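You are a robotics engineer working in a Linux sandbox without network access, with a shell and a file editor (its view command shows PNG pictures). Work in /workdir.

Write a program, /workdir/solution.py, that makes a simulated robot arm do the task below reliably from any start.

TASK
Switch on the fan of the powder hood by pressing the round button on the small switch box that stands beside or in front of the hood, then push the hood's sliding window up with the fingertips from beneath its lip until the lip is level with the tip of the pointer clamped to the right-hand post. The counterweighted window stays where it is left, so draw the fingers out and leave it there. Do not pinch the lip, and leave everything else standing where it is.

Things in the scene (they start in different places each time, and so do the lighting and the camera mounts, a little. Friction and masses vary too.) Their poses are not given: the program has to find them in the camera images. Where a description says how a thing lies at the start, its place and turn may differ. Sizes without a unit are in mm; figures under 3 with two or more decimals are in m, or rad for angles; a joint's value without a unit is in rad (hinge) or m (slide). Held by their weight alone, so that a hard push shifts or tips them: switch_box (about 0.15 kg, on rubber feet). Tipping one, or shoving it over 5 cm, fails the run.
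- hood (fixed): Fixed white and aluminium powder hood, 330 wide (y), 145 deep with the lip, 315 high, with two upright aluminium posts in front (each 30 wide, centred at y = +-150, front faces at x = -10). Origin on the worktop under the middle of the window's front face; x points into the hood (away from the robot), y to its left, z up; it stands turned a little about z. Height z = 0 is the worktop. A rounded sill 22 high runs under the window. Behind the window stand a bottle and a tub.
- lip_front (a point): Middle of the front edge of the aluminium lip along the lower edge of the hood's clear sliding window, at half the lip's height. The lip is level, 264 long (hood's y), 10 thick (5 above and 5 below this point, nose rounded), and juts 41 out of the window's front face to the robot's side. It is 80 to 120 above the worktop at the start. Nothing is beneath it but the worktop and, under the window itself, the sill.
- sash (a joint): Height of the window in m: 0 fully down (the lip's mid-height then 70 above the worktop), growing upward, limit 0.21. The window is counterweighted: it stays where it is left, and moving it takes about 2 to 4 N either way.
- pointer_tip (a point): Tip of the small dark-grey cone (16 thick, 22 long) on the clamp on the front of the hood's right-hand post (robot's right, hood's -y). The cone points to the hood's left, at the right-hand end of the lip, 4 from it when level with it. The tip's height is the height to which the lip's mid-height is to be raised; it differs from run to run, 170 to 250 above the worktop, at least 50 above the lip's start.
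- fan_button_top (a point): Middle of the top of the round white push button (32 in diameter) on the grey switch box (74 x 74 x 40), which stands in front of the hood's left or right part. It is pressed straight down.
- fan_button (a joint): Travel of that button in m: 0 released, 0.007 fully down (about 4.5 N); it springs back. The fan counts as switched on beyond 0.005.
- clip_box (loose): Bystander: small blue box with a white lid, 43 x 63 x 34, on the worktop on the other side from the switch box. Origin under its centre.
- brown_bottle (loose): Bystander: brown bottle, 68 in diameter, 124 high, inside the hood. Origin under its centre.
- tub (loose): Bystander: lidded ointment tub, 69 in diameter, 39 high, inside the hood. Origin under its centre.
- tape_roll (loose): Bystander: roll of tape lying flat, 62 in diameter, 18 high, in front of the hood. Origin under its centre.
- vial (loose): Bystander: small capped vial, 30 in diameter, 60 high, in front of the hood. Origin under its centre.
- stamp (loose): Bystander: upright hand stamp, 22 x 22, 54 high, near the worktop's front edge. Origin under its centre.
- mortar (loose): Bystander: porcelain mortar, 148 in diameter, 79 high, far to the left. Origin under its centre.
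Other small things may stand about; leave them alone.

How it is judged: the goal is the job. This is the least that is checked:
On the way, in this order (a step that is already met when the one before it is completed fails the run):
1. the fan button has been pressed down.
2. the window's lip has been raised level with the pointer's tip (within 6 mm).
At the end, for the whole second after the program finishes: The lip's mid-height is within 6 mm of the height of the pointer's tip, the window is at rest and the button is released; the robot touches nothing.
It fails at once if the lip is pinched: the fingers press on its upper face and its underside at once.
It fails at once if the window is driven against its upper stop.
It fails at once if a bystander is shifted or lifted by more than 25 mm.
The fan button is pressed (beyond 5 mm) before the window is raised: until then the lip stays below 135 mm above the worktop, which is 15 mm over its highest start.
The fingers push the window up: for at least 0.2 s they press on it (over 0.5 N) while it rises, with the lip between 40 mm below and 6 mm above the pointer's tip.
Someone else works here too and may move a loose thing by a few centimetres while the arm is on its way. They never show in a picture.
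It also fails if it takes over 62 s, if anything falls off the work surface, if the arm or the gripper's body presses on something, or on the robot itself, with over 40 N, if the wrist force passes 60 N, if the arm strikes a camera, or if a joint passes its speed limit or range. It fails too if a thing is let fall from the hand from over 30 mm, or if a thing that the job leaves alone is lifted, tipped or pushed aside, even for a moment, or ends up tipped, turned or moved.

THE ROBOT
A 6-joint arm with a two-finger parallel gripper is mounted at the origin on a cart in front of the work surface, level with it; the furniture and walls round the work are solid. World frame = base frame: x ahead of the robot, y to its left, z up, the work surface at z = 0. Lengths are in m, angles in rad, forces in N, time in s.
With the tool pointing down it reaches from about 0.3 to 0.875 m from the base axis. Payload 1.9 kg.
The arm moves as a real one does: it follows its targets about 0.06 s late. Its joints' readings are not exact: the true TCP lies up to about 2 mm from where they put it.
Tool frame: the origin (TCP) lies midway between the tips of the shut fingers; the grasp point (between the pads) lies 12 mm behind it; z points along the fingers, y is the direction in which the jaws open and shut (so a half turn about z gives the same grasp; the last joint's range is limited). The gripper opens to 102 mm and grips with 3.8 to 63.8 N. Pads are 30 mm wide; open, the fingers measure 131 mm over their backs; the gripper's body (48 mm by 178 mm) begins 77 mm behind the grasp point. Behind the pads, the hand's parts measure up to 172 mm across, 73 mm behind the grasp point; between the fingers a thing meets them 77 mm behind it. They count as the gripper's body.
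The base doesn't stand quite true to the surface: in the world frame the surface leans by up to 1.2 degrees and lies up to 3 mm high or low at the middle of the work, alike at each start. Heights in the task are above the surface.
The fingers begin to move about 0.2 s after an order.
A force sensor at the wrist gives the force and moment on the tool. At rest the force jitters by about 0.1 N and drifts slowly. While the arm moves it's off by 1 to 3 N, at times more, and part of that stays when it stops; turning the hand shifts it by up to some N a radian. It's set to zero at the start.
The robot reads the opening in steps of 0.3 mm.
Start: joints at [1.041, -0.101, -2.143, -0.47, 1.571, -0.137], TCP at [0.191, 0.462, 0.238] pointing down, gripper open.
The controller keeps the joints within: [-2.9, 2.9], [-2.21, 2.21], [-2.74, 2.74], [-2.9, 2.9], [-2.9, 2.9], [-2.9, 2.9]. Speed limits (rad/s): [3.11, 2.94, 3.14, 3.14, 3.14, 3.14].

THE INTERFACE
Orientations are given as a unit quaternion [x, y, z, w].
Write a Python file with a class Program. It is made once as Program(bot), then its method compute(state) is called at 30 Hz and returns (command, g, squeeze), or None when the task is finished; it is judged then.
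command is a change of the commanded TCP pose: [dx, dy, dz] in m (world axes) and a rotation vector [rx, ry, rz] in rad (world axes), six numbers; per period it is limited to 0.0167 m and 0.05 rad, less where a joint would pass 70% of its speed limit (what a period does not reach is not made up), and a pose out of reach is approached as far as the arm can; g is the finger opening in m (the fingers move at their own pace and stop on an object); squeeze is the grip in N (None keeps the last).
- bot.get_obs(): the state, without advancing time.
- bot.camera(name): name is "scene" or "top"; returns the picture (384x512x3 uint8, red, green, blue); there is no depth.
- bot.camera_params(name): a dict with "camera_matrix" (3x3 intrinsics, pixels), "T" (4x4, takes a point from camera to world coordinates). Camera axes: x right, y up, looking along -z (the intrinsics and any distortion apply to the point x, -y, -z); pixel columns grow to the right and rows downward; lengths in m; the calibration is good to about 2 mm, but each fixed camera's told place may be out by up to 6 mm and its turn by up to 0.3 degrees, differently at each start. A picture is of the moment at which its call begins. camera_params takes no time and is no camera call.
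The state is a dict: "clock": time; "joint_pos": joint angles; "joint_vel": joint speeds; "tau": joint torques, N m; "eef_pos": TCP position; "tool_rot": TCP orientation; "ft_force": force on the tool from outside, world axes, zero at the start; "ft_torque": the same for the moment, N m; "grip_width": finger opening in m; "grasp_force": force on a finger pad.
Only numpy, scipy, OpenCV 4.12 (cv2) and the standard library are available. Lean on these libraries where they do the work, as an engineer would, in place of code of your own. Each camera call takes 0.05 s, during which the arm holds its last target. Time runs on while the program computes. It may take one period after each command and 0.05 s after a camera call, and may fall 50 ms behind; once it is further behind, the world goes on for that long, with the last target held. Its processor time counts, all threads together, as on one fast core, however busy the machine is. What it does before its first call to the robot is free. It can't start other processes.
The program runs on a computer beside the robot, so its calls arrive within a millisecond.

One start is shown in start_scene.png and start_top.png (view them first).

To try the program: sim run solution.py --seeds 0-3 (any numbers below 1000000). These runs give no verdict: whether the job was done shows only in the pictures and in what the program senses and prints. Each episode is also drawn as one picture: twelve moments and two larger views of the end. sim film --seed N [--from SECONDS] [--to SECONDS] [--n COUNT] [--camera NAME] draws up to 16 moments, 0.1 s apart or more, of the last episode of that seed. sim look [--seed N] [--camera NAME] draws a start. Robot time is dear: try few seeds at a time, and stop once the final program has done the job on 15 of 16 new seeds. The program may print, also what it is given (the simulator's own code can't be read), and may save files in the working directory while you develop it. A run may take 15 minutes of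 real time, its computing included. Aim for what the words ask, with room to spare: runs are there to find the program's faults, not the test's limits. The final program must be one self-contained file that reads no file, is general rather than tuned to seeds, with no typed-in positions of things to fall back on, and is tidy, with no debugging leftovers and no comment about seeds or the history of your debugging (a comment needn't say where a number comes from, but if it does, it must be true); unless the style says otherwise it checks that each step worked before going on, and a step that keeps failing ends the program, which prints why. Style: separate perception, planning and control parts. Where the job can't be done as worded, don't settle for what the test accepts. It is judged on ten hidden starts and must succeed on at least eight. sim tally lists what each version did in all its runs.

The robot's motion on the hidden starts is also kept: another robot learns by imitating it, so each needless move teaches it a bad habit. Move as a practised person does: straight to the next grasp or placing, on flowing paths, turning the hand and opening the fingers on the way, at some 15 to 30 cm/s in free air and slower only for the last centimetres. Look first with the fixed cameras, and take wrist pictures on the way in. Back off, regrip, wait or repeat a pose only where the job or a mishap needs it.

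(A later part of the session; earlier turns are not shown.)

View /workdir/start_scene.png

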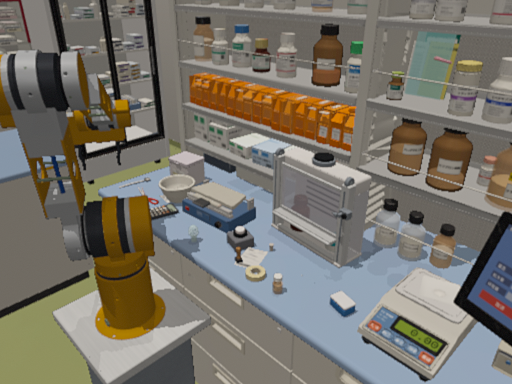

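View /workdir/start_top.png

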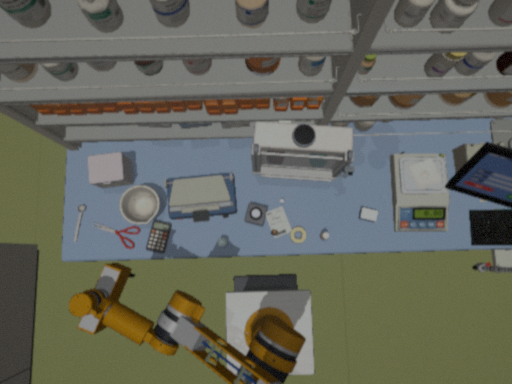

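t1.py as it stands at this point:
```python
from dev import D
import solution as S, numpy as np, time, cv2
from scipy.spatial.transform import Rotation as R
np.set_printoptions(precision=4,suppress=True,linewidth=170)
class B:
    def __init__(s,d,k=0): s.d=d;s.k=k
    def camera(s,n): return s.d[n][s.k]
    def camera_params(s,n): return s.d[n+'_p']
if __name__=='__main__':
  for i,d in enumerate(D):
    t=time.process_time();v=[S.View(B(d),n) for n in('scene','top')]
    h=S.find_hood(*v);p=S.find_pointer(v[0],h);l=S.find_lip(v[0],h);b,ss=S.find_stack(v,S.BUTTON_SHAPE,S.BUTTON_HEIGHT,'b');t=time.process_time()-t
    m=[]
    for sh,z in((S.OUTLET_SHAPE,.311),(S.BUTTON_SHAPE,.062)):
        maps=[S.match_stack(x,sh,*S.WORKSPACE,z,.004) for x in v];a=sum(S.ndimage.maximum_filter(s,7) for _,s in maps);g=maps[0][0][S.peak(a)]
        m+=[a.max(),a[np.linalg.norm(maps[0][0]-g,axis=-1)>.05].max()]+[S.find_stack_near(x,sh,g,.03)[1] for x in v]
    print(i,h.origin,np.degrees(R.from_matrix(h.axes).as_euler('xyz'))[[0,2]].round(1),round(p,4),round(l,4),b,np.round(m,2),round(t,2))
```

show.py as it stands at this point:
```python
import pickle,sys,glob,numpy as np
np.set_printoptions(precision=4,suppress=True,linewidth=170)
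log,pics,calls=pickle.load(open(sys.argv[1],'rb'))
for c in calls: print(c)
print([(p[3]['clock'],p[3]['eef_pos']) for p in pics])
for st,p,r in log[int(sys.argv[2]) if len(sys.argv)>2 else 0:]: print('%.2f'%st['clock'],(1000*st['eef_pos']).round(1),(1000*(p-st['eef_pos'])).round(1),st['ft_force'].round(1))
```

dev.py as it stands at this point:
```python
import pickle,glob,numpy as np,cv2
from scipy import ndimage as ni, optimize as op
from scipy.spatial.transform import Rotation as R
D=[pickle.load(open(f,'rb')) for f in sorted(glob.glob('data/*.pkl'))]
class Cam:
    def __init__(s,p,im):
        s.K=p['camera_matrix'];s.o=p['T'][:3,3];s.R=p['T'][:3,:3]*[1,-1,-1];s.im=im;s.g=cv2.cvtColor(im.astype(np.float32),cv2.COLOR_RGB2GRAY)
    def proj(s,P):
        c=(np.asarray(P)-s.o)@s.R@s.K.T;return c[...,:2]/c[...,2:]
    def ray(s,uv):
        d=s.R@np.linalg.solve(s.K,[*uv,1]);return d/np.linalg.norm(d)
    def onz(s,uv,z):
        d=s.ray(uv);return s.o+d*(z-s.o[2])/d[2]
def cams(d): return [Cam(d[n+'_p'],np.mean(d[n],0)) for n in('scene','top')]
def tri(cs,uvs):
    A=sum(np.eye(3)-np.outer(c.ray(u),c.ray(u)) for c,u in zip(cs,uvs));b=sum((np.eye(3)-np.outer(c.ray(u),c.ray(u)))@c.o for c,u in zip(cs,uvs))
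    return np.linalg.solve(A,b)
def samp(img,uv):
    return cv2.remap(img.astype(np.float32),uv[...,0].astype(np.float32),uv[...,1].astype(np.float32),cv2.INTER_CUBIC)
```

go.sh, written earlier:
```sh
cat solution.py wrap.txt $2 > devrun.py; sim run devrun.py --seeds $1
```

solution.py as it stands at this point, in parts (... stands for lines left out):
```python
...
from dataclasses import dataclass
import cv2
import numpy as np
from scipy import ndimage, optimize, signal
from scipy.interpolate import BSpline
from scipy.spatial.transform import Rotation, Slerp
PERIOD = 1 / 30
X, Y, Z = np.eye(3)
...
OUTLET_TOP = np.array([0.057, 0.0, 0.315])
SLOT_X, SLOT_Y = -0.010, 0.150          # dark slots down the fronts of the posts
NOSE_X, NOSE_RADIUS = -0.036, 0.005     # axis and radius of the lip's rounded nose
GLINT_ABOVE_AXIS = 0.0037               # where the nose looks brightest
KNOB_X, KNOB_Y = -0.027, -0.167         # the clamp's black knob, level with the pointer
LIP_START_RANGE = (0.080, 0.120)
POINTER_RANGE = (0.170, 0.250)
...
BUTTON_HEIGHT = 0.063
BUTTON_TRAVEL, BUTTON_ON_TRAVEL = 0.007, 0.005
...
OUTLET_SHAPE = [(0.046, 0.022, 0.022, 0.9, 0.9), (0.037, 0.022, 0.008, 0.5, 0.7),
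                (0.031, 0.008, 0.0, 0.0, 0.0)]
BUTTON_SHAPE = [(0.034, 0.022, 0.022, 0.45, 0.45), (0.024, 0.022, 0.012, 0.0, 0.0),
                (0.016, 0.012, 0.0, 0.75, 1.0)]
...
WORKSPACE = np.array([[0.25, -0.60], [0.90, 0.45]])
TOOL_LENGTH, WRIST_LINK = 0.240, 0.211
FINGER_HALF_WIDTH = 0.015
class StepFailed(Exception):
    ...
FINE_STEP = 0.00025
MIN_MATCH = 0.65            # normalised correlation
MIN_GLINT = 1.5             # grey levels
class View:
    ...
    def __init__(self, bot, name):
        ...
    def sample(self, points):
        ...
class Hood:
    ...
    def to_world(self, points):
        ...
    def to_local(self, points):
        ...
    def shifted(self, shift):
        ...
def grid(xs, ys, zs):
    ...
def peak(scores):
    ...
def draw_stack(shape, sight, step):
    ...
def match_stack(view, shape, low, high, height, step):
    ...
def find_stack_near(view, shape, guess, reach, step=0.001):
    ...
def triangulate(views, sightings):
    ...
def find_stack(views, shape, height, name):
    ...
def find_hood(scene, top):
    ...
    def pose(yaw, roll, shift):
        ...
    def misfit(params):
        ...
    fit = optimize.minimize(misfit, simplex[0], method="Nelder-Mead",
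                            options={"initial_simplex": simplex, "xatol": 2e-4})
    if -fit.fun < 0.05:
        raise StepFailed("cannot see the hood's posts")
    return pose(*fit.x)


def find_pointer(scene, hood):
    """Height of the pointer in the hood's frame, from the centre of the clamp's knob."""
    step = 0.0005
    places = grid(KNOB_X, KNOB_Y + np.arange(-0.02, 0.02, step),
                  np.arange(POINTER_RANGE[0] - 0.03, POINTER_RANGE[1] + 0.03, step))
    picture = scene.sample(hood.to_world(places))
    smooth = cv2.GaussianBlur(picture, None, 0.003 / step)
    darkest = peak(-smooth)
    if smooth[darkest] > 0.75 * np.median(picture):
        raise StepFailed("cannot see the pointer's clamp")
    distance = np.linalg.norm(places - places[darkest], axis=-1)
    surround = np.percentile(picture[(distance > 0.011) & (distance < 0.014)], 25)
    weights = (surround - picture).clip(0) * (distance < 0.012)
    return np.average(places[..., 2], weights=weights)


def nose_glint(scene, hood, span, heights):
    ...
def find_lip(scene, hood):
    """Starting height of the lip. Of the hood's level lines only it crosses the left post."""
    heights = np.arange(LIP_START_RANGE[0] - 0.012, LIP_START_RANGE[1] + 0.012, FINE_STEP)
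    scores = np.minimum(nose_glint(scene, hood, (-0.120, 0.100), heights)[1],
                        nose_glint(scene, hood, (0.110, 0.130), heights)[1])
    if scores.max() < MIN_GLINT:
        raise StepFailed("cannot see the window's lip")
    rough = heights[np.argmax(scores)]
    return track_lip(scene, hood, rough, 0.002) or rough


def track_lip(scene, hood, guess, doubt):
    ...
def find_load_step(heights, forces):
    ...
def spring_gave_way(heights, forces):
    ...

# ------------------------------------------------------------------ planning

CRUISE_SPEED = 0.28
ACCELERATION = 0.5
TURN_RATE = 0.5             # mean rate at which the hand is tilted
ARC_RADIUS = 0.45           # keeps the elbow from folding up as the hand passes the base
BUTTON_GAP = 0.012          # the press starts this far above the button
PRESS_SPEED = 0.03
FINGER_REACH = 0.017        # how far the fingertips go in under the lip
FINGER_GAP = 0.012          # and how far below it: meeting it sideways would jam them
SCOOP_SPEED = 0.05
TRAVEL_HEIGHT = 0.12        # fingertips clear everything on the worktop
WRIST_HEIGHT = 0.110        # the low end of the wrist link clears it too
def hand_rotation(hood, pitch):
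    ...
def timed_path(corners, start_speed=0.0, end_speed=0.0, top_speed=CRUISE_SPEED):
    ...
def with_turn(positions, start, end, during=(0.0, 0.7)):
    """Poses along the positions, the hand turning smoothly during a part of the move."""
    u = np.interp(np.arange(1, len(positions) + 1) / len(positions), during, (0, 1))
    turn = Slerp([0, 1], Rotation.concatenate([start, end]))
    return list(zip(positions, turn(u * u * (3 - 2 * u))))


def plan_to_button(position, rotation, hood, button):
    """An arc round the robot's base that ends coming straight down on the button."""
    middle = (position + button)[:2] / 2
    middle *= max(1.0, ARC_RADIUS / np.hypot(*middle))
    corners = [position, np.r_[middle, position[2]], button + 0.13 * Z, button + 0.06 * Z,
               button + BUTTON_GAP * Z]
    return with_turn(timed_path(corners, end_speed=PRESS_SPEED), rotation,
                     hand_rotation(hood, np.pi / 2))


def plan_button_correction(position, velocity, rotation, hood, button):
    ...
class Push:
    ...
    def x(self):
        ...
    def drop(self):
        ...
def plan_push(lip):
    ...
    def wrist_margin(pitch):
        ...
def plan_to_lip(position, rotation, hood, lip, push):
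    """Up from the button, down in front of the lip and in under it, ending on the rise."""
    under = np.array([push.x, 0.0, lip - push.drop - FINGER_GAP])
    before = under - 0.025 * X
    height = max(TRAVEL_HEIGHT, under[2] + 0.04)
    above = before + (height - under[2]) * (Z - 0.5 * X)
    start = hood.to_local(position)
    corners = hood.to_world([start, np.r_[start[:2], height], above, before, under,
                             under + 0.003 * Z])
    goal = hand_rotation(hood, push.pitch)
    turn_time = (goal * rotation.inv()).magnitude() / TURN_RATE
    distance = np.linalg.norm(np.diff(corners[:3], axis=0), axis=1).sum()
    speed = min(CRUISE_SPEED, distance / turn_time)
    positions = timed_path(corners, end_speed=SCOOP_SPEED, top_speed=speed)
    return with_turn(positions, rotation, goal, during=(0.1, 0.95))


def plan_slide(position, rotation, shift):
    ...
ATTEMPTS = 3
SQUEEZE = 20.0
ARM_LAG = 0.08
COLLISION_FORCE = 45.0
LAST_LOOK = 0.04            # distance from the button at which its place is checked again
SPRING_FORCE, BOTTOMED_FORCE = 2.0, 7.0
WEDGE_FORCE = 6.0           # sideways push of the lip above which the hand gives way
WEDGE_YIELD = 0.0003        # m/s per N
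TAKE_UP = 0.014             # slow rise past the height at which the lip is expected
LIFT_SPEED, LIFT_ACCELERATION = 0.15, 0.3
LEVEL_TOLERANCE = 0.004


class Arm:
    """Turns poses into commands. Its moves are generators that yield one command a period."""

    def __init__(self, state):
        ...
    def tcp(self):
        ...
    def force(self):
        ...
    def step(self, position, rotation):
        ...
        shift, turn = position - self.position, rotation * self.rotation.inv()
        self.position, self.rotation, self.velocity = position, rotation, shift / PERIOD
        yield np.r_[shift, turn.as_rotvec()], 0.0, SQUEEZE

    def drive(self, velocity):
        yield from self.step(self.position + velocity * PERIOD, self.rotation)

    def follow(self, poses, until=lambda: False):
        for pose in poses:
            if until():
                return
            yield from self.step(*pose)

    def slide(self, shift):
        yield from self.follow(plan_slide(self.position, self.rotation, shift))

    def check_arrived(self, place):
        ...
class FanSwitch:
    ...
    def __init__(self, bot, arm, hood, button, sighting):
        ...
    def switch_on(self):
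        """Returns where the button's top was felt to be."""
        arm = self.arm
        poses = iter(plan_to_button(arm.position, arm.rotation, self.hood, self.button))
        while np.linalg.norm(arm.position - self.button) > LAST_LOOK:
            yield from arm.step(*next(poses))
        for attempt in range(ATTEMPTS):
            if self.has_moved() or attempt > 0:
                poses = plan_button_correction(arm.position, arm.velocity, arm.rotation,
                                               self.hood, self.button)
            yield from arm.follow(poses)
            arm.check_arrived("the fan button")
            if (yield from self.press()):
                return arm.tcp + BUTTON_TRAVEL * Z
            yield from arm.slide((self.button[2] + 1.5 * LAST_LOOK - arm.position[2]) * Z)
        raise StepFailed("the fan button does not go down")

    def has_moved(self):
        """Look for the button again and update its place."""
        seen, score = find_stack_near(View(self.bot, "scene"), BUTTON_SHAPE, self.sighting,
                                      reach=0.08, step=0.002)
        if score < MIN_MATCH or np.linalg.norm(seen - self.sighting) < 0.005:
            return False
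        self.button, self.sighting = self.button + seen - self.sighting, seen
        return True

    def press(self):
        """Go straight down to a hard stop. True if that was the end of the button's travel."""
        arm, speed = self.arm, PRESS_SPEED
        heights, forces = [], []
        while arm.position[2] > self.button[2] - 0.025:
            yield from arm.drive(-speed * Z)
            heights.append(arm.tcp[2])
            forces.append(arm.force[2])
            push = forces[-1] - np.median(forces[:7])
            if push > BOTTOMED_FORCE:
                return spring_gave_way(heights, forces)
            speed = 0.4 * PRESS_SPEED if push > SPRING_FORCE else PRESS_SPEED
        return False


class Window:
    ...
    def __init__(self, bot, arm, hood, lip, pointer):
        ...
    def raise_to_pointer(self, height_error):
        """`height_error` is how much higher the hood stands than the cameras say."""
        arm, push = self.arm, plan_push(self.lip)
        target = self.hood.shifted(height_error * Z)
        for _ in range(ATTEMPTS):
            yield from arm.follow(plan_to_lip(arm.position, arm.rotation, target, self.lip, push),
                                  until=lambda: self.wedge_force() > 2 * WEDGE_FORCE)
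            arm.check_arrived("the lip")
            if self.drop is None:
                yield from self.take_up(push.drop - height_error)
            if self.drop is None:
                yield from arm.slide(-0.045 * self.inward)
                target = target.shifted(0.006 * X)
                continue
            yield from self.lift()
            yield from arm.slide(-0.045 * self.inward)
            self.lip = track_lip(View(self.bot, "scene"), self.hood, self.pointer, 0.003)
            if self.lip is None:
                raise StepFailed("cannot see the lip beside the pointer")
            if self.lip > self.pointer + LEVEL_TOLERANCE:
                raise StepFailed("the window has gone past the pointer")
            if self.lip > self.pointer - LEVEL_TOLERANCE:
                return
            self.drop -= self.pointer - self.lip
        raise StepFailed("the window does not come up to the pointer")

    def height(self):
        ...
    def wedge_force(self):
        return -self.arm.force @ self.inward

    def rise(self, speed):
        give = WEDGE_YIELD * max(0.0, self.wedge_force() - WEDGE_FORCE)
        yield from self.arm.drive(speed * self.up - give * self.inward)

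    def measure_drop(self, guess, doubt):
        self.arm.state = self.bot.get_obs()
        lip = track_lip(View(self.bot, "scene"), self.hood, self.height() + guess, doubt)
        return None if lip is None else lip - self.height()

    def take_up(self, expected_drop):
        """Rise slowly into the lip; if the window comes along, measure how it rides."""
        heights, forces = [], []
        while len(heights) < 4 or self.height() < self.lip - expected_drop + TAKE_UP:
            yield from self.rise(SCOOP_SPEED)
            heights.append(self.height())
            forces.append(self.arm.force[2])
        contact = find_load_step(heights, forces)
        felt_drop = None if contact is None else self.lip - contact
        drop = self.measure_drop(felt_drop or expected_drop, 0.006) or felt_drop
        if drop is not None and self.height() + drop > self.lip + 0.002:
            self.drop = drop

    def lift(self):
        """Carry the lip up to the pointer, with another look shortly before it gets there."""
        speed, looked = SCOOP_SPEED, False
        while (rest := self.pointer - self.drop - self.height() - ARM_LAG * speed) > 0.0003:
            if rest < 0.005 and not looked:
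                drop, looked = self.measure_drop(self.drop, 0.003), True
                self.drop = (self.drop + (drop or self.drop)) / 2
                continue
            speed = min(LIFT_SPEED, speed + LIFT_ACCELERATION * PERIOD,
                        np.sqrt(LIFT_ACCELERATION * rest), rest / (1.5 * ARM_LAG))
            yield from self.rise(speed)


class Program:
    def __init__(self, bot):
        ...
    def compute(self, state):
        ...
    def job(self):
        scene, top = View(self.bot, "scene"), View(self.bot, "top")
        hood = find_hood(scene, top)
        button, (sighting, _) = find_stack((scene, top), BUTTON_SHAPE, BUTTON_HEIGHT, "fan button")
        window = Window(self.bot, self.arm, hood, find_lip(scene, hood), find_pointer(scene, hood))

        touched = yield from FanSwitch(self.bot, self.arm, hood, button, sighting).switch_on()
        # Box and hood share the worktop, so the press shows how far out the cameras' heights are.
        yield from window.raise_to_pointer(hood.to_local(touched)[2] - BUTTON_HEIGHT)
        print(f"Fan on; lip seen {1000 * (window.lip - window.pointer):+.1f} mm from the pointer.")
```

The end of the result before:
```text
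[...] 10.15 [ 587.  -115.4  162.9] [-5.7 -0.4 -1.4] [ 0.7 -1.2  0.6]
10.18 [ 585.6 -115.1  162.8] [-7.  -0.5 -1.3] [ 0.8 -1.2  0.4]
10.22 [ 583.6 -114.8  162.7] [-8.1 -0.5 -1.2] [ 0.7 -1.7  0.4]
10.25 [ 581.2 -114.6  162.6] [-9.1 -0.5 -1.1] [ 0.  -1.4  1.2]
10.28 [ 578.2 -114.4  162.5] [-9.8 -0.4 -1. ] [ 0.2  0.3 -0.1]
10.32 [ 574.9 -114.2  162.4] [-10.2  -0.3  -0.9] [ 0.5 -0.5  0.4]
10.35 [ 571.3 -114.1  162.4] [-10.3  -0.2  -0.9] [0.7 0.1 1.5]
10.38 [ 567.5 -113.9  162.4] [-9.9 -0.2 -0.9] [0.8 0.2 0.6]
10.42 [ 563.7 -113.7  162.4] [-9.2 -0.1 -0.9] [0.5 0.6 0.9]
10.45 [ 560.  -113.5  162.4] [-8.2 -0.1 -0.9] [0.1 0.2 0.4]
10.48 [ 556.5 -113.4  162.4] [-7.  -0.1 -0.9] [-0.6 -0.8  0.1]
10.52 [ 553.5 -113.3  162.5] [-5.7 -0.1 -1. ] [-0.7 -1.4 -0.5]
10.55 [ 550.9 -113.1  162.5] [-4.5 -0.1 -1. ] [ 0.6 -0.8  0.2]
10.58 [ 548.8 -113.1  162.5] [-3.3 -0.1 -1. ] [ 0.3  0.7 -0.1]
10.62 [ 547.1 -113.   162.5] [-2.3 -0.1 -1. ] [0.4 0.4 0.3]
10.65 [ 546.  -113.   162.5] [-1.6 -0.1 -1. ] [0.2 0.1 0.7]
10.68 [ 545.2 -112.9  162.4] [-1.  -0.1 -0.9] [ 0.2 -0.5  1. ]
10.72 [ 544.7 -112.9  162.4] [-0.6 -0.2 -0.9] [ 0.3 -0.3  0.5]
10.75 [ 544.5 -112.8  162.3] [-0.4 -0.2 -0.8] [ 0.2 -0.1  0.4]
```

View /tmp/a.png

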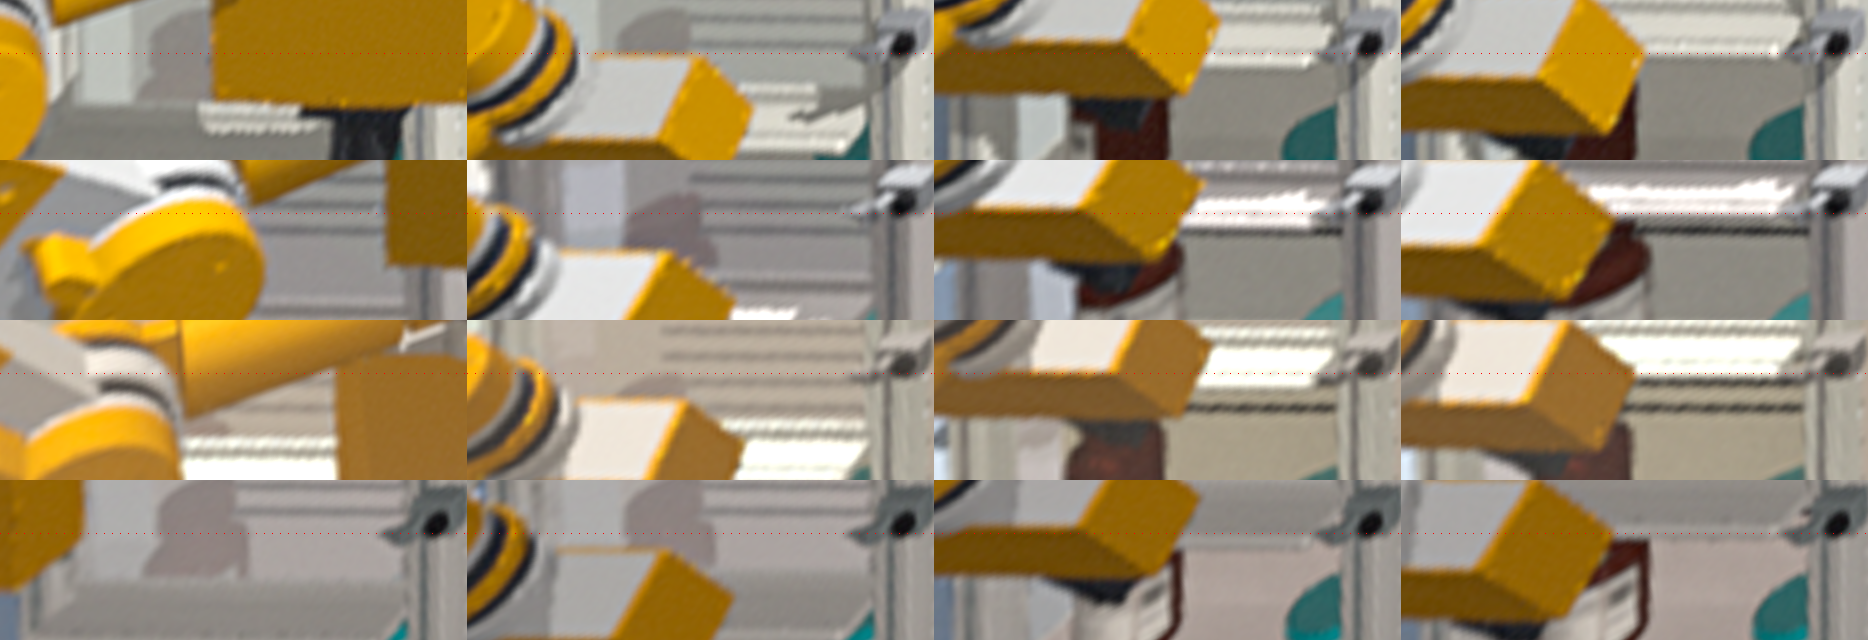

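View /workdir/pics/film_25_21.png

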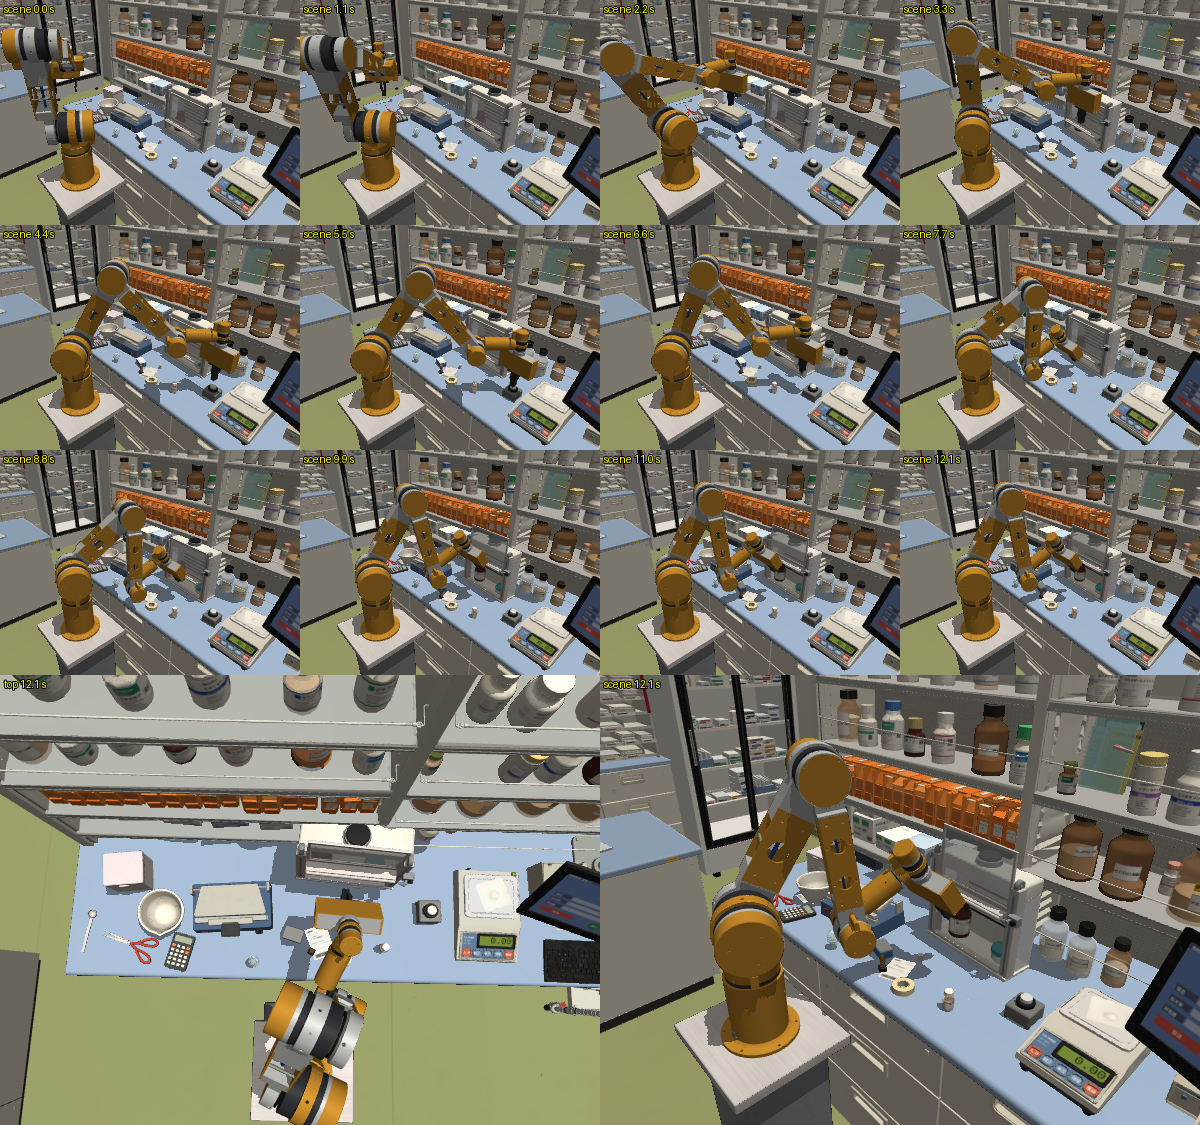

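```bash
cd /workdir; python3 - <<'E'
s=open('solution.py').read()
def rep(a,b):
    global s
    assert s.count(a)==1,a
    s=s.replace(a,b)
rep('''def plan_to_button(''','''def clear_of_hood(hood, point):
    """The point, drawn back if need be so that the hand passes the pointer's clamp."""
    return point - max(0.0, hood.to_local(point)[0] + PASSING_DISTANCE) * hood.axes[:, 0]


def plan_to_button(''')
rep('''    corners = [position, np.r_[middle, position[2]], button + 0.13 * Z, button + 0.06 * Z,
               button + BUTTON_GAP * Z]''','''    corners = [position, np.r_[middle, position[2]], clear_of_hood(hood, button + 0.13 * Z),
               button + 0.06 * Z, button + BUTTON_GAP * Z]''')
rep("BUTTON_GAP = 0.012 ","PASSING_DISTANCE = 0.11     # of the upright hand from the window\nBUTTON_GAP = 0.012 ")
rep('''    start = hood.to_local(position)
    corners = hood.to_world([start, np.r_[start[:2], height], above, before, under,
                             under + 0.003 * Z])''','''    lifted = np.r_[hood.to_local(clear_of_hood(hood, position))[:2], height]
    corners = [position, *hood.to_world([lifted, above, before, under, under + 0.003 * Z])]''')
rep('''            yield from arm.follow(plan_to_lip(arm.position, arm.rotation, target, self.lip, push),
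                                  until=lambda: self.wedge_force() > 2 * WEDGE_FORCE)
            arm.check_arrived("the lip")
''','''            yield from self.reach_under(target, push)
''')
rep('''                yield from arm.slide(-0.045 * self.inward)
                target = target.shifted(0.006 * X)
''','''                yield from arm.slide(-WITHDRAWAL * self.inward)
                target = target.shifted(0.008 * X - 0.004 * Z)
''')
rep("            yield from arm.slide(-0.045 * self.inward)","            yield from arm.slide(-WITHDRAWAL * self.inward)")
rep("LEVEL_TOLERANCE = 0.004","MAX_SLIP = 0.003            # of the lip on the fingers during a lift\nWITHDRAWAL = 0.045\nLEVEL_TOLERANCE = 0.004")
rep('''    def take_up(self''','''    def reach_under(self, target, push):
        """Bring the fingertips under the lip, stopping short if they meet it early."""
        arm = self.arm
        poses = plan_to_lip(arm.position, arm.rotation, target, self.lip, push)
        for pose in poses:
            nearly_there = np.linalg.norm(pose[0] - poses[-1][0]) < FINGER_REACH
            if nearly_there and self.wedge_force() > WEDGE_FORCE:
                break
            yield from arm.step(*pose)
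        arm.check_arrived("the lip")

    def take_up(self''')
rep('''    def follow(self, poses, until=lambda: False):
        for pose in poses:
            if until():
                return
''','''    def follow(self, poses):
        for pose in poses:
''')
rep('''                self.drop = (self.drop + (drop or self.drop)) / 2
''','''                if drop is not None:
                    self.drop += np.clip(drop - self.drop, -MAX_SLIP, MAX_SLIP)
''')
open('solution.py','w').write(s)
E
python3 t2.py | tail -2
cat > m.py <<'E'
from t1 import *
for i,d in enumerate(D):
    v=[S.View(B(d),n) for n in('scene','top')];h=S.find_hood(*v)
    H=np.arange(.068,.132,S.FINE_STEP);a=S.nose_glint(v[0],h,(-.12,.1),H);b=S.nose_glint(v[0],h,(.11,.13),H);sc=np.minimum(a[1],b[1]);k=sc.argmax()
    print(i,round(H[k],4),np.round([a[0][k],a[1][k],b[0][k],b[1][k],sc[abs(H-H[k])>.005].max()],1),round(1000*(S.find_lip(v[0],h)-H[k]),1))
E
python3 m.py
cat > touch.txt <<'E'
_job=_Base.job
def _job2(self):
    yield from _job(self)
    arm=self.arm;hood=Hood(**[c[1] for c in _calls if c[0]=='find_hood'][0]);pointer=[c[1] for c in _calls if c[0]=='find_pointer'][0];up=hood.axes[:,2]
    pts=hood.to_world([[-.085,0,pointer+.03],[-.085,-.15,pointer+.05],[-.047,-.152,pointer+.04],[-.047,-.152,pointer+.024]])
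    yield from arm.follow(with_turn(timed_path([arm.position,*pts],top_speed=.15),arm.rotation,hand_rotation(hood,np.pi/2)))
    for name in 'cone','lip':
        for _ in range(10): yield from arm.drive(0*up)
        f0=[];out=[]
        for i in range(130):
            yield from arm.drive(-.007*up)
            f0.append(arm.state['ft_force'][2]); out.append(hood.to_local(arm.state['eef_pos'])[2])
            if i>10 and f0[-1]-np.median(f0[:10])>(3 if name=='cone' else 1.5): break
        print(name,i,(1000*(np.array(out[-4:])-pointer)).round(2),(np.array(f0[-4:])-np.median(f0[:10])).round(1))
        if name=='cone':
            yield from arm.slide(.014*up); yield from arm.slide(.045*hood.axes[:,1]-.005*up)
_Base.job=_job2
E
cat touch.txt > inj1.txt; cat >> inj1.txt <<'E'
_i=FanSwitch.__init__
def _i2(s,bot,arm,hood,b,g):
    d=np.array([-.025,-.03,0]);_i(s,bot,arm,hood,b+d,g+d)
FanSwitch.__init__=_i2
E
cat touch.txt > inj2.txt; cat >> inj2.txt <<'E'
_i=FanSwitch.__init__;_h=FanSwitch.has_moved;_n=[0]
def _i2(s,bot,arm,hood,b,g):
    d=np.array([-.036,0,0]);_i(s,bot,arm,hood,b+d,g+d)
def _h2(s):
    _n[0]+=1
    return _n[0]>1 and _h(s)
FanSwitch.__init__=_i2;FanSwitch.has_moved=_h2
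_r=Window.reach_under;_m=[0]
def _r2(s,t,p):
    _m[0]+=1; print('reach',_m[0],s.drop)
    yield from _r(s,t.shifted(-.024*X) if _m[0]==1 else t,p)
Window.reach_under=_r2
_l=Window.lift
def _l2(s):
    p=s.pointer
    if _m[0]==2: s.pointer-=.005
    yield from _l(s)
    if _m[0]==2: s.drop+=.005
    s.pointer=p
Window.lift=_l2
E
sh go.sh 22 inj1.txt; sh go.sh 23 inj2.txt
```

```text
[ 2.633  0.665 -2.642 -1.128  0.318  2.067  0.703 -2.691 -2.613  0.112  2.067  0.707 -2.664 -2.581  0.114 47.157  0.02   0.092  0.     0.     0.018]
[ 4.367  0.982 -2.33  -0.856  0.318  2.567  1.761 -2.204 -1.905  0.148  2.233  1.139 -2.271 -1.894  0.149 55.186  0.022  1.     0.23   0.012  0.019]
0 0.1168 [24.1 24.1 26.5 26.5  0.5] 0.0
1 0.0903 [28.1 28.1 27.9 27.9  0.7] -1.3
2 0.1 [39.1 39.1 37.4 37.4 -0.3] -2.0
3 0.1035 [35.5 35.5 34.4 34.4  8.7] -1.3
4 0.1108 [43.8 43.8 44.1 44.1  0.3] -1.0
5 0.098 [38.4 38.4 35.7 35.7  0.2] 0.3
6 0.1148 [42.7 42.7 39.9 39.9  0.6] 0.0
7 0.0923 [37.5 37.5 37.7 37.7  1.5] -0.8
8 0.102 [20.9 20.9 20.  20.   3.1] -2.3
9 0.1088 [36.5 36.5 35.1 35.1  0.2] -0.3
10 0.1008 [26.4 26.4 26.  26.   1.1] -0.5
11 0.0863 [ 9.5  7.1 11.1 11.1  0.8] -0.3
12 0.0953 [38.  38.  35.9 35.9 13.4] -0.8
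13 0.096 [25.2 25.2 25.1 25.1  0.9] -1.8
14 0.0868 [27.4 27.4 27.1 27.1  0.7] -1.5
15 0.0973 [33.9 33.9 33.2 33.2  0.6] -1.3
seed 22: ran (19.17 s, 0.17 s of it while the program computed)
  peaks (forces smoothed over 0.04 s; joint_speed as a share of its limit): {'wrist_N': 16.53, 'joint_speed': 0.52}
  printed:
    Fan on; lip seen +0.0 mm from the pointer.
    cone 23 [20.35 20.23 20.14 20.05] [0.8 1.4 2.7 3.8]
    lip 52 [16.85 16.62 16.41 16.28] [0.4 0.4 0.4 2.8]
    logs/1799215867829.pkl
    lip0 75.8 ptr 232.8 pitch 56 zerr 7.3 drop exp 27.8 felt [26.2] seen [24.7, 24.0, 23.5]
    button [ 0.461 -0.388  0.066] z err -2.7 relook [(array([-5., -2.]), 0.79)] Fmax after [7.2 3.8 6.1]
seed 22 drawn, picture: /workdir/pics/film_26_22.png
1 run
seed 23: ran (13.23 s, 0.17 s of it while the program computed)
  peaks (forces smoothed over 0.04 s; joint_speed as a share of its limit): {'wrist_N': 17.69, 'joint_speed': 0.39}
  printed:
    reach 1 None
    Stopped: cannot see the lip beside the pointer.
    logs/1799215895700.pkl
    lip0 112.3 ptr 173.7 pitch 49 zerr -1.4 drop exp 32.5 felt [None] seen [31.5, None, None]
    button [0.472 0.052 0.067] z err 4.7 relook [(array([0., 0.]), 0.89)] Fmax after [3.2 2.8 1.8]
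seed 23 drawn, picture: /workdir/pics/film_27_23.png
1 run
```

```bash
cd /workdir; python3 show.py logs/1799215867829.pkl 9999 | head -20; cat > w.py <<'E'
import pickle,sys,numpy as np,cv2,solution as S
from dev import Cam,samp
log,pics,calls=pickle.load(open(sys.argv[1],'rb'))
h=S.Hood(**[c[1] for c in calls if c[0]=='find_hood'][0]);out=[]
t=np.linspace(0,6.3,40);ring=np.c_[np.cos(t),np.sin(t),0*t]
for n,im,cp,st in pics[:2]:
    c=Cam(cp,im);u=c.proj(h.to_world([0,0,.17])).astype(int)-[65,70];a=cv2.resize(im[u[1]:u[1]+140,u[0]:u[0]+130,::-1],None,fx=7,fy=7,interpolation=cv2.INTER_CUBIC)
    for L in [S.OUTLET_TOP+.031*ring,[[-.01,y,z] for y,z in((.15,.27),(.15,0),(-.15,0),(-.15,.27))]]:
        cv2.polylines(a,[((c.proj(h.to_world(L))-u+.5)*7).astype('i4')],False,(0,0,255),1)
    out.append(a)
cv2.imwrite('/tmp/a.png',np.hstack(out))
E
python3 w.py logs/1799215867829.pkl
```

View /tmp/a.png

```text
('find_stack_near', (array([ 0.65 , -0.177,  0.315]), np.float32(0.9263713)))
('find_stack_near', (array([ 0.662, -0.173,  0.315]), np.float32(0.93785906)))
('find_stack', (array([ 0.6617, -0.1721,  0.3107]), (array([ 0.65 , -0.177,  0.315]), array([ 0.662, -0.173,  0.315]))))
('find_hood', {'origin': array([ 0.6047, -0.1718, -0.0044]), 'axes': array([[ 0.9992, -0.0393, -0.0004],
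       [ 0.0393,  0.9992,  0.011 ],
       [-0.    , -0.011 ,  0.9999]])})
('find_stack_near', (array([ 0.461, -0.385,  0.063]), np.float32(0.9286863)))
('find_stack_near', (array([ 0.463, -0.391,  0.063]), np.float32(0.867485)))
('find_stack', (array([ 0.4608, -0.388 ,  0.0656]), (array([ 0.461, -0.385,  0.063]), array([ 0.463, -0.391,  0.063]))))
('track_lip', np.float64(0.07575000000000001))
('find_lip', np.float64(0.07575000000000001))
('find_pointer', np.float64(0.23277492131807884))
('find_stack_near', (array([ 0.456, -0.387,  0.063]), np.float32(0.79439306)))
('spring_gave_way', np.True_)
('plan_push', {'pitch': 0.9788329259114414})
('find_load_step', np.float64(0.04950798988133187))
('track_lip', np.float64(0.08671687330305394))
('track_lip', np.float64(0.2244351887609843))
('track_lip', np.float64(0.23277492131807884))
[(0.0, array([0.1911, 0.4615, 0.2377])), (0.05, array([0.1911, 0.4615, 0.2377])), (4.3, array([ 0.434 , -0.4168,  0.1121])), (8.65, array([ 0.5684, -0.1723,  0.0576])), (10.0, array([ 0.5677, -0.1704,  0.1961])), (11.25, array([ 0.5236, -0.1727,  0.2049]))]
```

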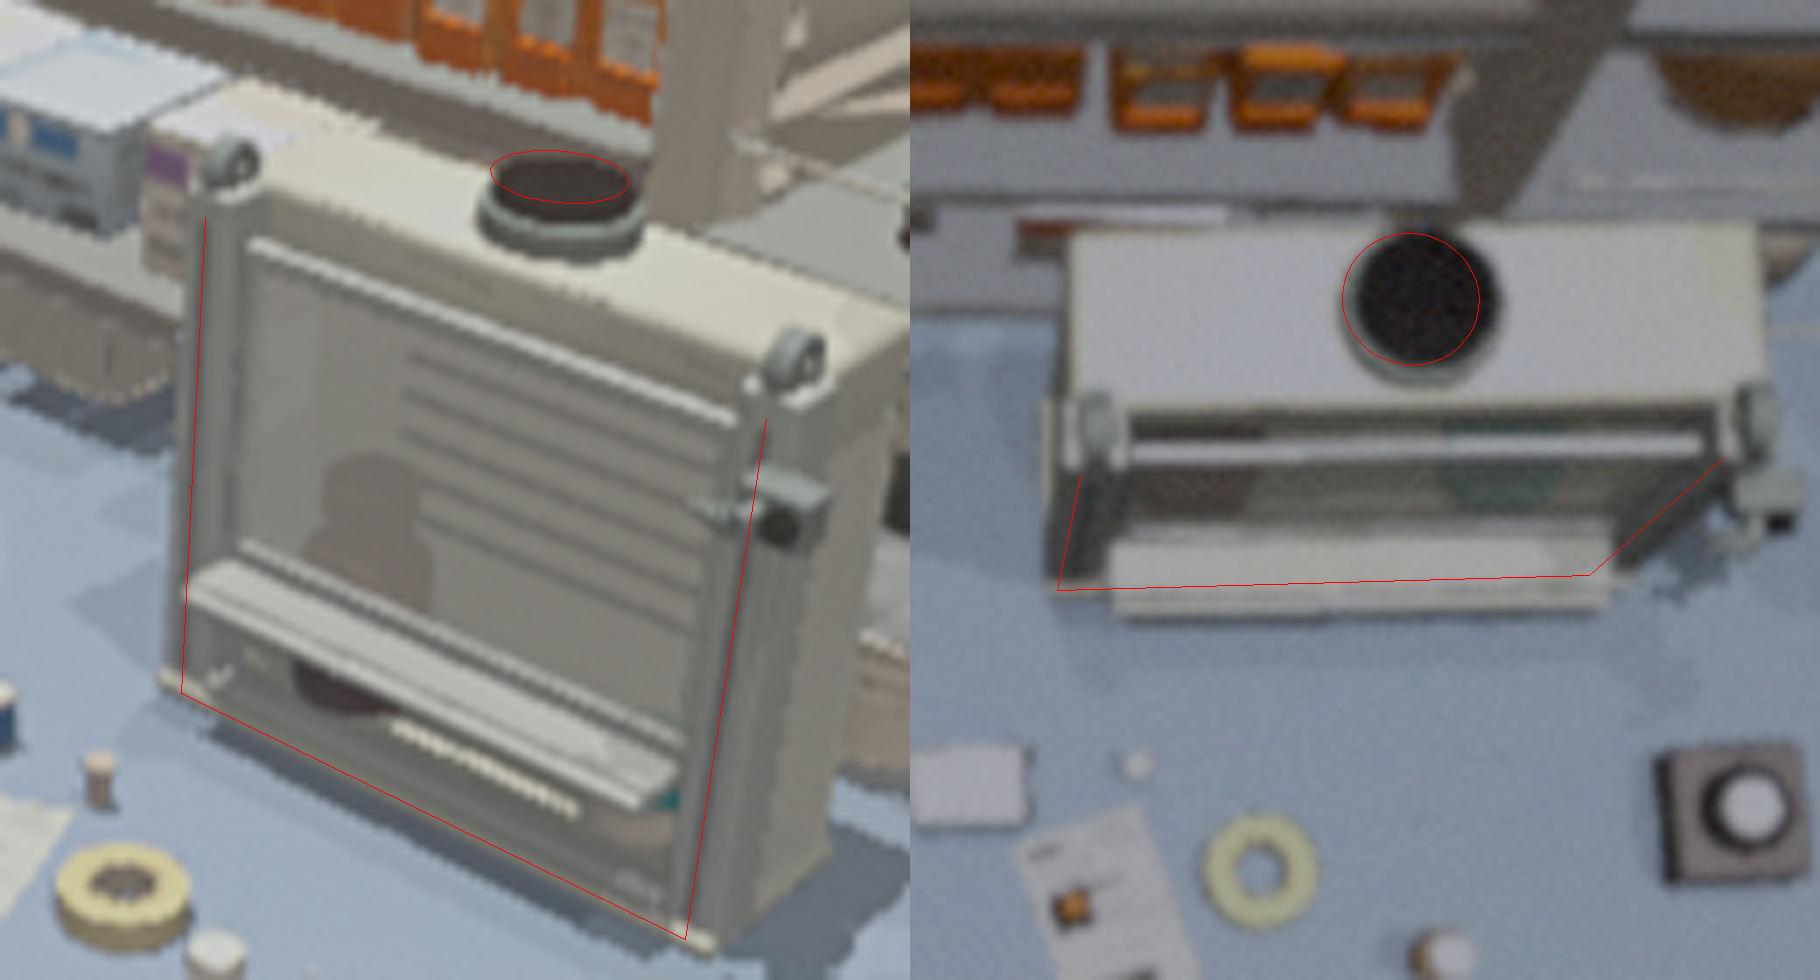

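```bash
cd /workdir; python3 - <<'E'
s=open('solution.py').read()
def rep(a,b):
    global s
    assert s.count(a)==1,a
    s=s.replace(a,b)
rep("LIP_START_RANGE[0] - 0.012, LIP_START_RANGE[1] + 0.012","LIP_START_RANGE[0] - 0.015, LIP_START_RANGE[1] + 0.015")
a=s.index("        for attempt in range(ATTEMPTS):\n            if self.has_moved()");b=s.index("    def press(self)")
s=s[:a]+'''        for attempt in range(ATTEMPTS):
            shift = self.look_again()
            if shift is not None or attempt > 0:
                if attempt > 0 or shift.any():
                    poses = plan_button_correction(arm.position, arm.velocity, arm.rotation,
                                                   self.hood, self.button)
                yield from arm.follow(poses)
                arm.check_arrived("the fan button")
                if (yield from self.press()):
                    return arm.tcp + BUTTON_TRAVEL * Z
            yield from arm.slide((self.button[2] + 2 * LAST_LOOK - arm.position[2]) * Z)
        raise StepFailed("the fan button does not go down")

    def look_again(self):
        """Update the button's place. Returns how far it has moved, or None if it is hidden."""
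        seen, score = find_stack_near(View(self.bot, "scene"), BUTTON_SHAPE, self.sighting,
                                      reach=0.08, step=0.002)
        if score < MIN_MATCH:
            return None
        shift = seen - self.sighting
        if np.linalg.norm(shift) < 0.005:
            return np.zeros(3)
        self.button, self.sighting = self.button + shift, seen
        return shift

'''+s[b:]
a=s.index("    def measure_drop");b=s.index("    def reach_under")
s=s[:a]+'''    def look(self):
        """A scene picture, with the arm's state brought up to the same moment."""
        self.arm.state = self.bot.get_obs()
        return View(self.bot, "scene")

'''+s[b:]
a=s.index("        contact = find_load_step");b=s.index("    def lift(self)")
s=s[:a]+'''        contact, scene = find_load_step(heights, forces), self.look()
        if contact is None and track_lip(scene, self.hood, self.lip, 0.001) is not None:
            return
        drop = expected_drop if contact is None else self.lip - contact
        seen = track_lip(scene, self.hood, self.height() + drop, 0.006)
        if seen is None and contact is None:
            raise StepFailed("the lip can be neither felt nor seen")
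        self.drop = drop if seen is None else seen - self.height()

'''+s[b:]
rep('''                drop, looked = self.measure_drop(self.drop, 0.003), True
                if drop is not None:
                    self.drop += np.clip(drop - self.drop, -MAX_SLIP, MAX_SLIP)
''','''                scene, looked = self.look(), True
                expected = self.height() + self.drop
                seen = track_lip(scene, self.hood, expected, MAX_SLIP)
                if seen is not None:
                    self.drop += np.clip(seen - expected, -MAX_SLIP, MAX_SLIP)
''')
rep('track_lip(View(self.bot, "scene"), self.hood, self.pointer, 0.003)','track_lip(self.look(), self.hood, self.pointer, MAX_SLIP)')
rep('''    return track_lip(scene, hood, rough, 0.002) or rough
''','''    fine = track_lip(scene, hood, rough, 0.002)
    return rough if fine is None else fine
''')
open('solution.py','w').write(s)
s=open('inj2.txt').read().replace('has_moved','look_again').replace("return _n[0]>1 and _h(s)","return _h(s) if _n[0]>1 else None")
open('inj2.txt','w').write(s)
E
sh go.sh 23 inj2.txt; sed -n '/^# ---.* control/,$p' solution.py
```

```text
seed 23: ran (24.75 s, 0.17 s of it while the program computed)
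  peaks (forces smoothed over 0.04 s; joint_speed as a share of its limit): {'wrist_N': 21.2, 'joint_speed': 0.68}
  printed:
    /workdir/devrun.py:356: RuntimeWarning: divide by zero encountered in scalar divide
      speed = min(CRUISE_SPEED, distance / turn_time)
    reach 1 None
    reach 2 None
    reach 3 0.038959792320482085
    Fan on; lip seen -0.8 mm from the pointer.
    cone 62 [11.15 10.95 10.81 10.71] [0.1 1.1 1.9 3.3]
    lip 51 [8.03 7.77 7.55 7.42] [ 0.1 -0.   0.2  3.3]
    logs/1799215994456.pkl
    lip0 112.3 ptr 173.7 pitch 49 zerr -1.4 drop exp 32.6 felt [None, 40.2] seen [18.1, 39.7, 39.0, 39.7, 41.5, 42.5]
    button [0.472 0.052 0.067] z err 4.8 relook [(array([0., 0.]), 0.88)] Fmax after [8.6 4.7 6.3]
seed 23 drawn, picture: /workdir/pics/film_28_23.png
1 run
# ------------------------------------------------------------------- control

ATTEMPTS = 3
SQUEEZE = 20.0
ARM_LAG = 0.08
COLLISION_FORCE = 45.0
LAST_LOOK = 0.04            # distance from the button at which its place is checked again
SPRING_FORCE, BOTTOMED_FORCE = 2.0, 7.0
WEDGE_FORCE = 6.0           # sideways push of the lip above which the hand gives way
WEDGE_YIELD = 0.0003        # m/s per N
TAKE_UP = 0.014             # slow rise past the height at which the lip is expected
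LIFT_SPEED, LIFT_ACCELERATION = 0.15, 0.3
MAX_SLIP = 0.003            # of the lip on the fingers during a lift
WITHDRAWAL = 0.045
LEVEL_TOLERANCE = 0.004


class Arm:
    """Turns poses into commands. Its moves are generators that yield one command a period."""

    def __init__(self, state):
        self.state = state
        self.position = state["eef_pos"].copy()
        self.rotation = Rotation.from_quat(state["tool_rot"])
        self.velocity = np.zeros(3)

    @property
    def tcp(self):
        return self.state["eef_pos"]

    @property
    def force(self):
        return self.state["ft_force"]

    def step(self, position, rotation):
        if np.linalg.norm(self.force) > COLLISION_FORCE:
            raise StepFailed("the hand has run into something")
        shift, turn = position - self.position, rotation * self.rotation.inv()
        self.position, self.rotation, self.velocity = position, rotation, shift / PERIOD
        yield np.r_[shift, turn.as_rotvec()], 0.0, SQUEEZE

    def drive(self, velocity):
        yield from self.step(self.position + velocity * PERIOD, self.rotation)

    def follow(self, poses):
        for pose in poses:
            yield from self.step(*pose)

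    def slide(self, shift):
        yield from self.follow(plan_slide(self.position, self.rotation, shift))

    def check_arrived(self, place):
        if np.linalg.norm(self.tcp - self.position) > 0.015:
            raise StepFailed(f"the arm cannot reach {place}")


class FanSwitch:
    """Presses the button, following the switch box if someone has moved it."""

    def __init__(self, bot, arm, hood, button, sighting):
        self.bot, self.arm, self.hood = bot, arm, hood
        self.button, self.sighting = button, sighting

    def switch_on(self):
        """Returns where the button's top was felt to be."""
        arm = self.arm
        poses = iter(plan_to_button(arm.position, arm.rotation, self.hood, self.button))
        while np.linalg.norm(arm.position - self.button) > LAST_LOOK:
            yield from arm.step(*next(poses))
        for attempt in range(ATTEMPTS):
            shift = self.look_again()
            if shift is not None or attempt > 0:
                if attempt > 0 or shift.any():
                    poses = plan_button_correction(arm.position, arm.velocity, arm.rotation,
                                                   self.hood, self.button)
                yield from arm.follow(poses)
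                arm.check_arrived("the fan button")
                if (yield from self.press()):
                    return arm.tcp + BUTTON_TRAVEL * Z
            yield from arm.slide((self.button[2] + 2 * LAST_LOOK - arm.position[2]) * Z)
        raise StepFailed("the fan button does not go down")

    def look_again(self):
        """Update the button's place. Returns how far it has moved, or None if it is hidden."""
        seen, score = find_stack_near(View(self.bot, "scene"), BUTTON_SHAPE, self.sighting,
                                      reach=0.08, step=0.002)
        if score < MIN_MATCH:
            return None
        shift = seen - self.sighting
        if np.linalg.norm(shift) < 0.005:
            return np.zeros(3)
        self.button, self.sighting = self.button + shift, seen
        return shift

    def press(self):
        """Go straight down to a hard stop. True if that was the end of the button's travel."""
        arm, speed = self.arm, PRESS_SPEED
        heights, forces = [], []
        while arm.position[2] > self.button[2] - 0.025:
            yield from arm.drive(-speed * Z)
            heights.append(arm.tcp[2])
            forces.append(arm.force[2])
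            push = forces[-1] - np.median(forces[:7])
            if push > BOTTOMED_FORCE:
                return spring_gave_way(heights, forces)
            speed = 0.4 * PRESS_SPEED if push > SPRING_FORCE else PRESS_SPEED
        return False


class Window:
    """Pushes the window up to the pointer. Heights are those the scene camera sees on the hood."""

    def __init__(self, bot, arm, hood, lip, pointer):
        self.bot, self.arm, self.hood = bot, arm, hood
        self.lip, self.pointer = lip, pointer
        self.inward, _, self.up = hood.axes.T
        self.drop = None    # how far the lip rides above the TCP, once measured

    def raise_to_pointer(self, height_error):
        """`height_error` is how much higher the hood stands than the cameras say."""
        arm, push = self.arm, plan_push(self.lip)
        target = self.hood.shifted(height_error * Z)
        for _ in range(ATTEMPTS):
            yield from self.reach_under(target, push)
            if self.drop is None:
                yield from self.take_up(push.drop - height_error)
            if self.drop is None:
                yield from arm.slide(-WITHDRAWAL * self.inward)
                target = target.shifted(0.008 * X - 0.004 * Z)
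                continue
            yield from self.lift()
            yield from arm.slide(-WITHDRAWAL * self.inward)
            self.lip = track_lip(self.look(), self.hood, self.pointer, MAX_SLIP)
            if self.lip is None:
                raise StepFailed("cannot see the lip beside the pointer")
            if self.lip > self.pointer + LEVEL_TOLERANCE:
                raise StepFailed("the window has gone past the pointer")
            if self.lip > self.pointer - LEVEL_TOLERANCE:
                return
            self.drop -= self.pointer - self.lip
        raise StepFailed("the window does not come up to the pointer")

    def height(self):
        return self.hood.to_local(self.arm.tcp)[2]

    def wedge_force(self):
        return -self.arm.force @ self.inward

    def rise(self, speed):
        give = WEDGE_YIELD * max(0.0, self.wedge_force() - WEDGE_FORCE)
        yield from self.arm.drive(speed * self.up - give * self.inward)

    def look(self):
        """A scene picture, with the arm's state brought up to the same moment."""
        self.arm.state = self.bot.get_obs()
        return View(self.bot, "scene")

    def reach_under(self, target, push):
        """Bring the fingertips under the lip, stopping short if they meet it early."""
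        arm = self.arm
        poses = plan_to_lip(arm.position, arm.rotation, target, self.lip, push)
        for pose in poses:
            nearly_there = np.linalg.norm(pose[0] - poses[-1][0]) < FINGER_REACH
            if nearly_there and self.wedge_force() > WEDGE_FORCE:
                break
            yield from arm.step(*pose)
        arm.check_arrived("the lip")

    def take_up(self, expected_drop):
        """Rise slowly into the lip; if the window comes along, measure how it rides."""
        heights, forces = [], []
        while len(heights) < 4 or self.height() < self.lip - expected_drop + TAKE_UP:
            yield from self.rise(SCOOP_SPEED)
            heights.append(self.height())
            forces.append(self.arm.force[2])
        contact, scene = find_load_step(heights, forces), self.look()
        if contact is None and track_lip(scene, self.hood, self.lip, 0.001) is not None:
            return
        drop = expected_drop if contact is None else self.lip - contact
        seen = track_lip(scene, self.hood, self.height() + drop, 0.006)
        if seen is None and contact is None:
            raise StepFailed("the lip can be neither felt nor seen")
        self.drop = drop if seen is None else seen - self.height()

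    def lift(self):
        """Carry the lip up to the pointer, with another look shortly before it gets there."""
        speed, looked = SCOOP_SPEED, False
        while (rest := self.pointer - self.drop - self.height() - ARM_LAG * speed) > 0.0003:
            if rest < 0.005 and not looked:
                scene, looked = self.look(), True
                expected = self.height() + self.drop
                seen = track_lip(scene, self.hood, expected, MAX_SLIP)
                if seen is not None:
                    self.drop += np.clip(seen - expected, -MAX_SLIP, MAX_SLIP)
                continue
            speed = min(LIFT_SPEED, speed + LIFT_ACCELERATION * PERIOD,
                        np.sqrt(LIFT_ACCELERATION * rest), rest / (1.5 * ARM_LAG))
            yield from self.rise(speed)


class Program:
    def __init__(self, bot):
        self.bot = bot
        self.arm = Arm(bot.get_obs())
        self.commands = self.job()

    def compute(self, state):
        self.arm.state = state
        try:
            return next(self.commands, None)
        except StepFailed as reason:
            print(f"Stopped: {reason}.")
            return None

    def job(self):
        scene, top = View(self.bot, "scene"), View(self.bot, "top")
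        hood = find_hood(scene, top)
        button, (sighting, _) = find_stack((scene, top), BUTTON_SHAPE, BUTTON_HEIGHT, "fan button")
        window = Window(self.bot, self.arm, hood, find_lip(scene, hood), find_pointer(scene, hood))

        touched = yield from FanSwitch(self.bot, self.arm, hood, button, sighting).switch_on()
        # Box and hood share the worktop, so the press shows how far out the cameras' heights are.
        yield from window.raise_to_pointer(hood.to_local(touched)[2] - BUTTON_HEIGHT)
        print(f"Fan on; lip seen {1000 * (window.lip - window.pointer):+.1f} mm from the pointer.")
```

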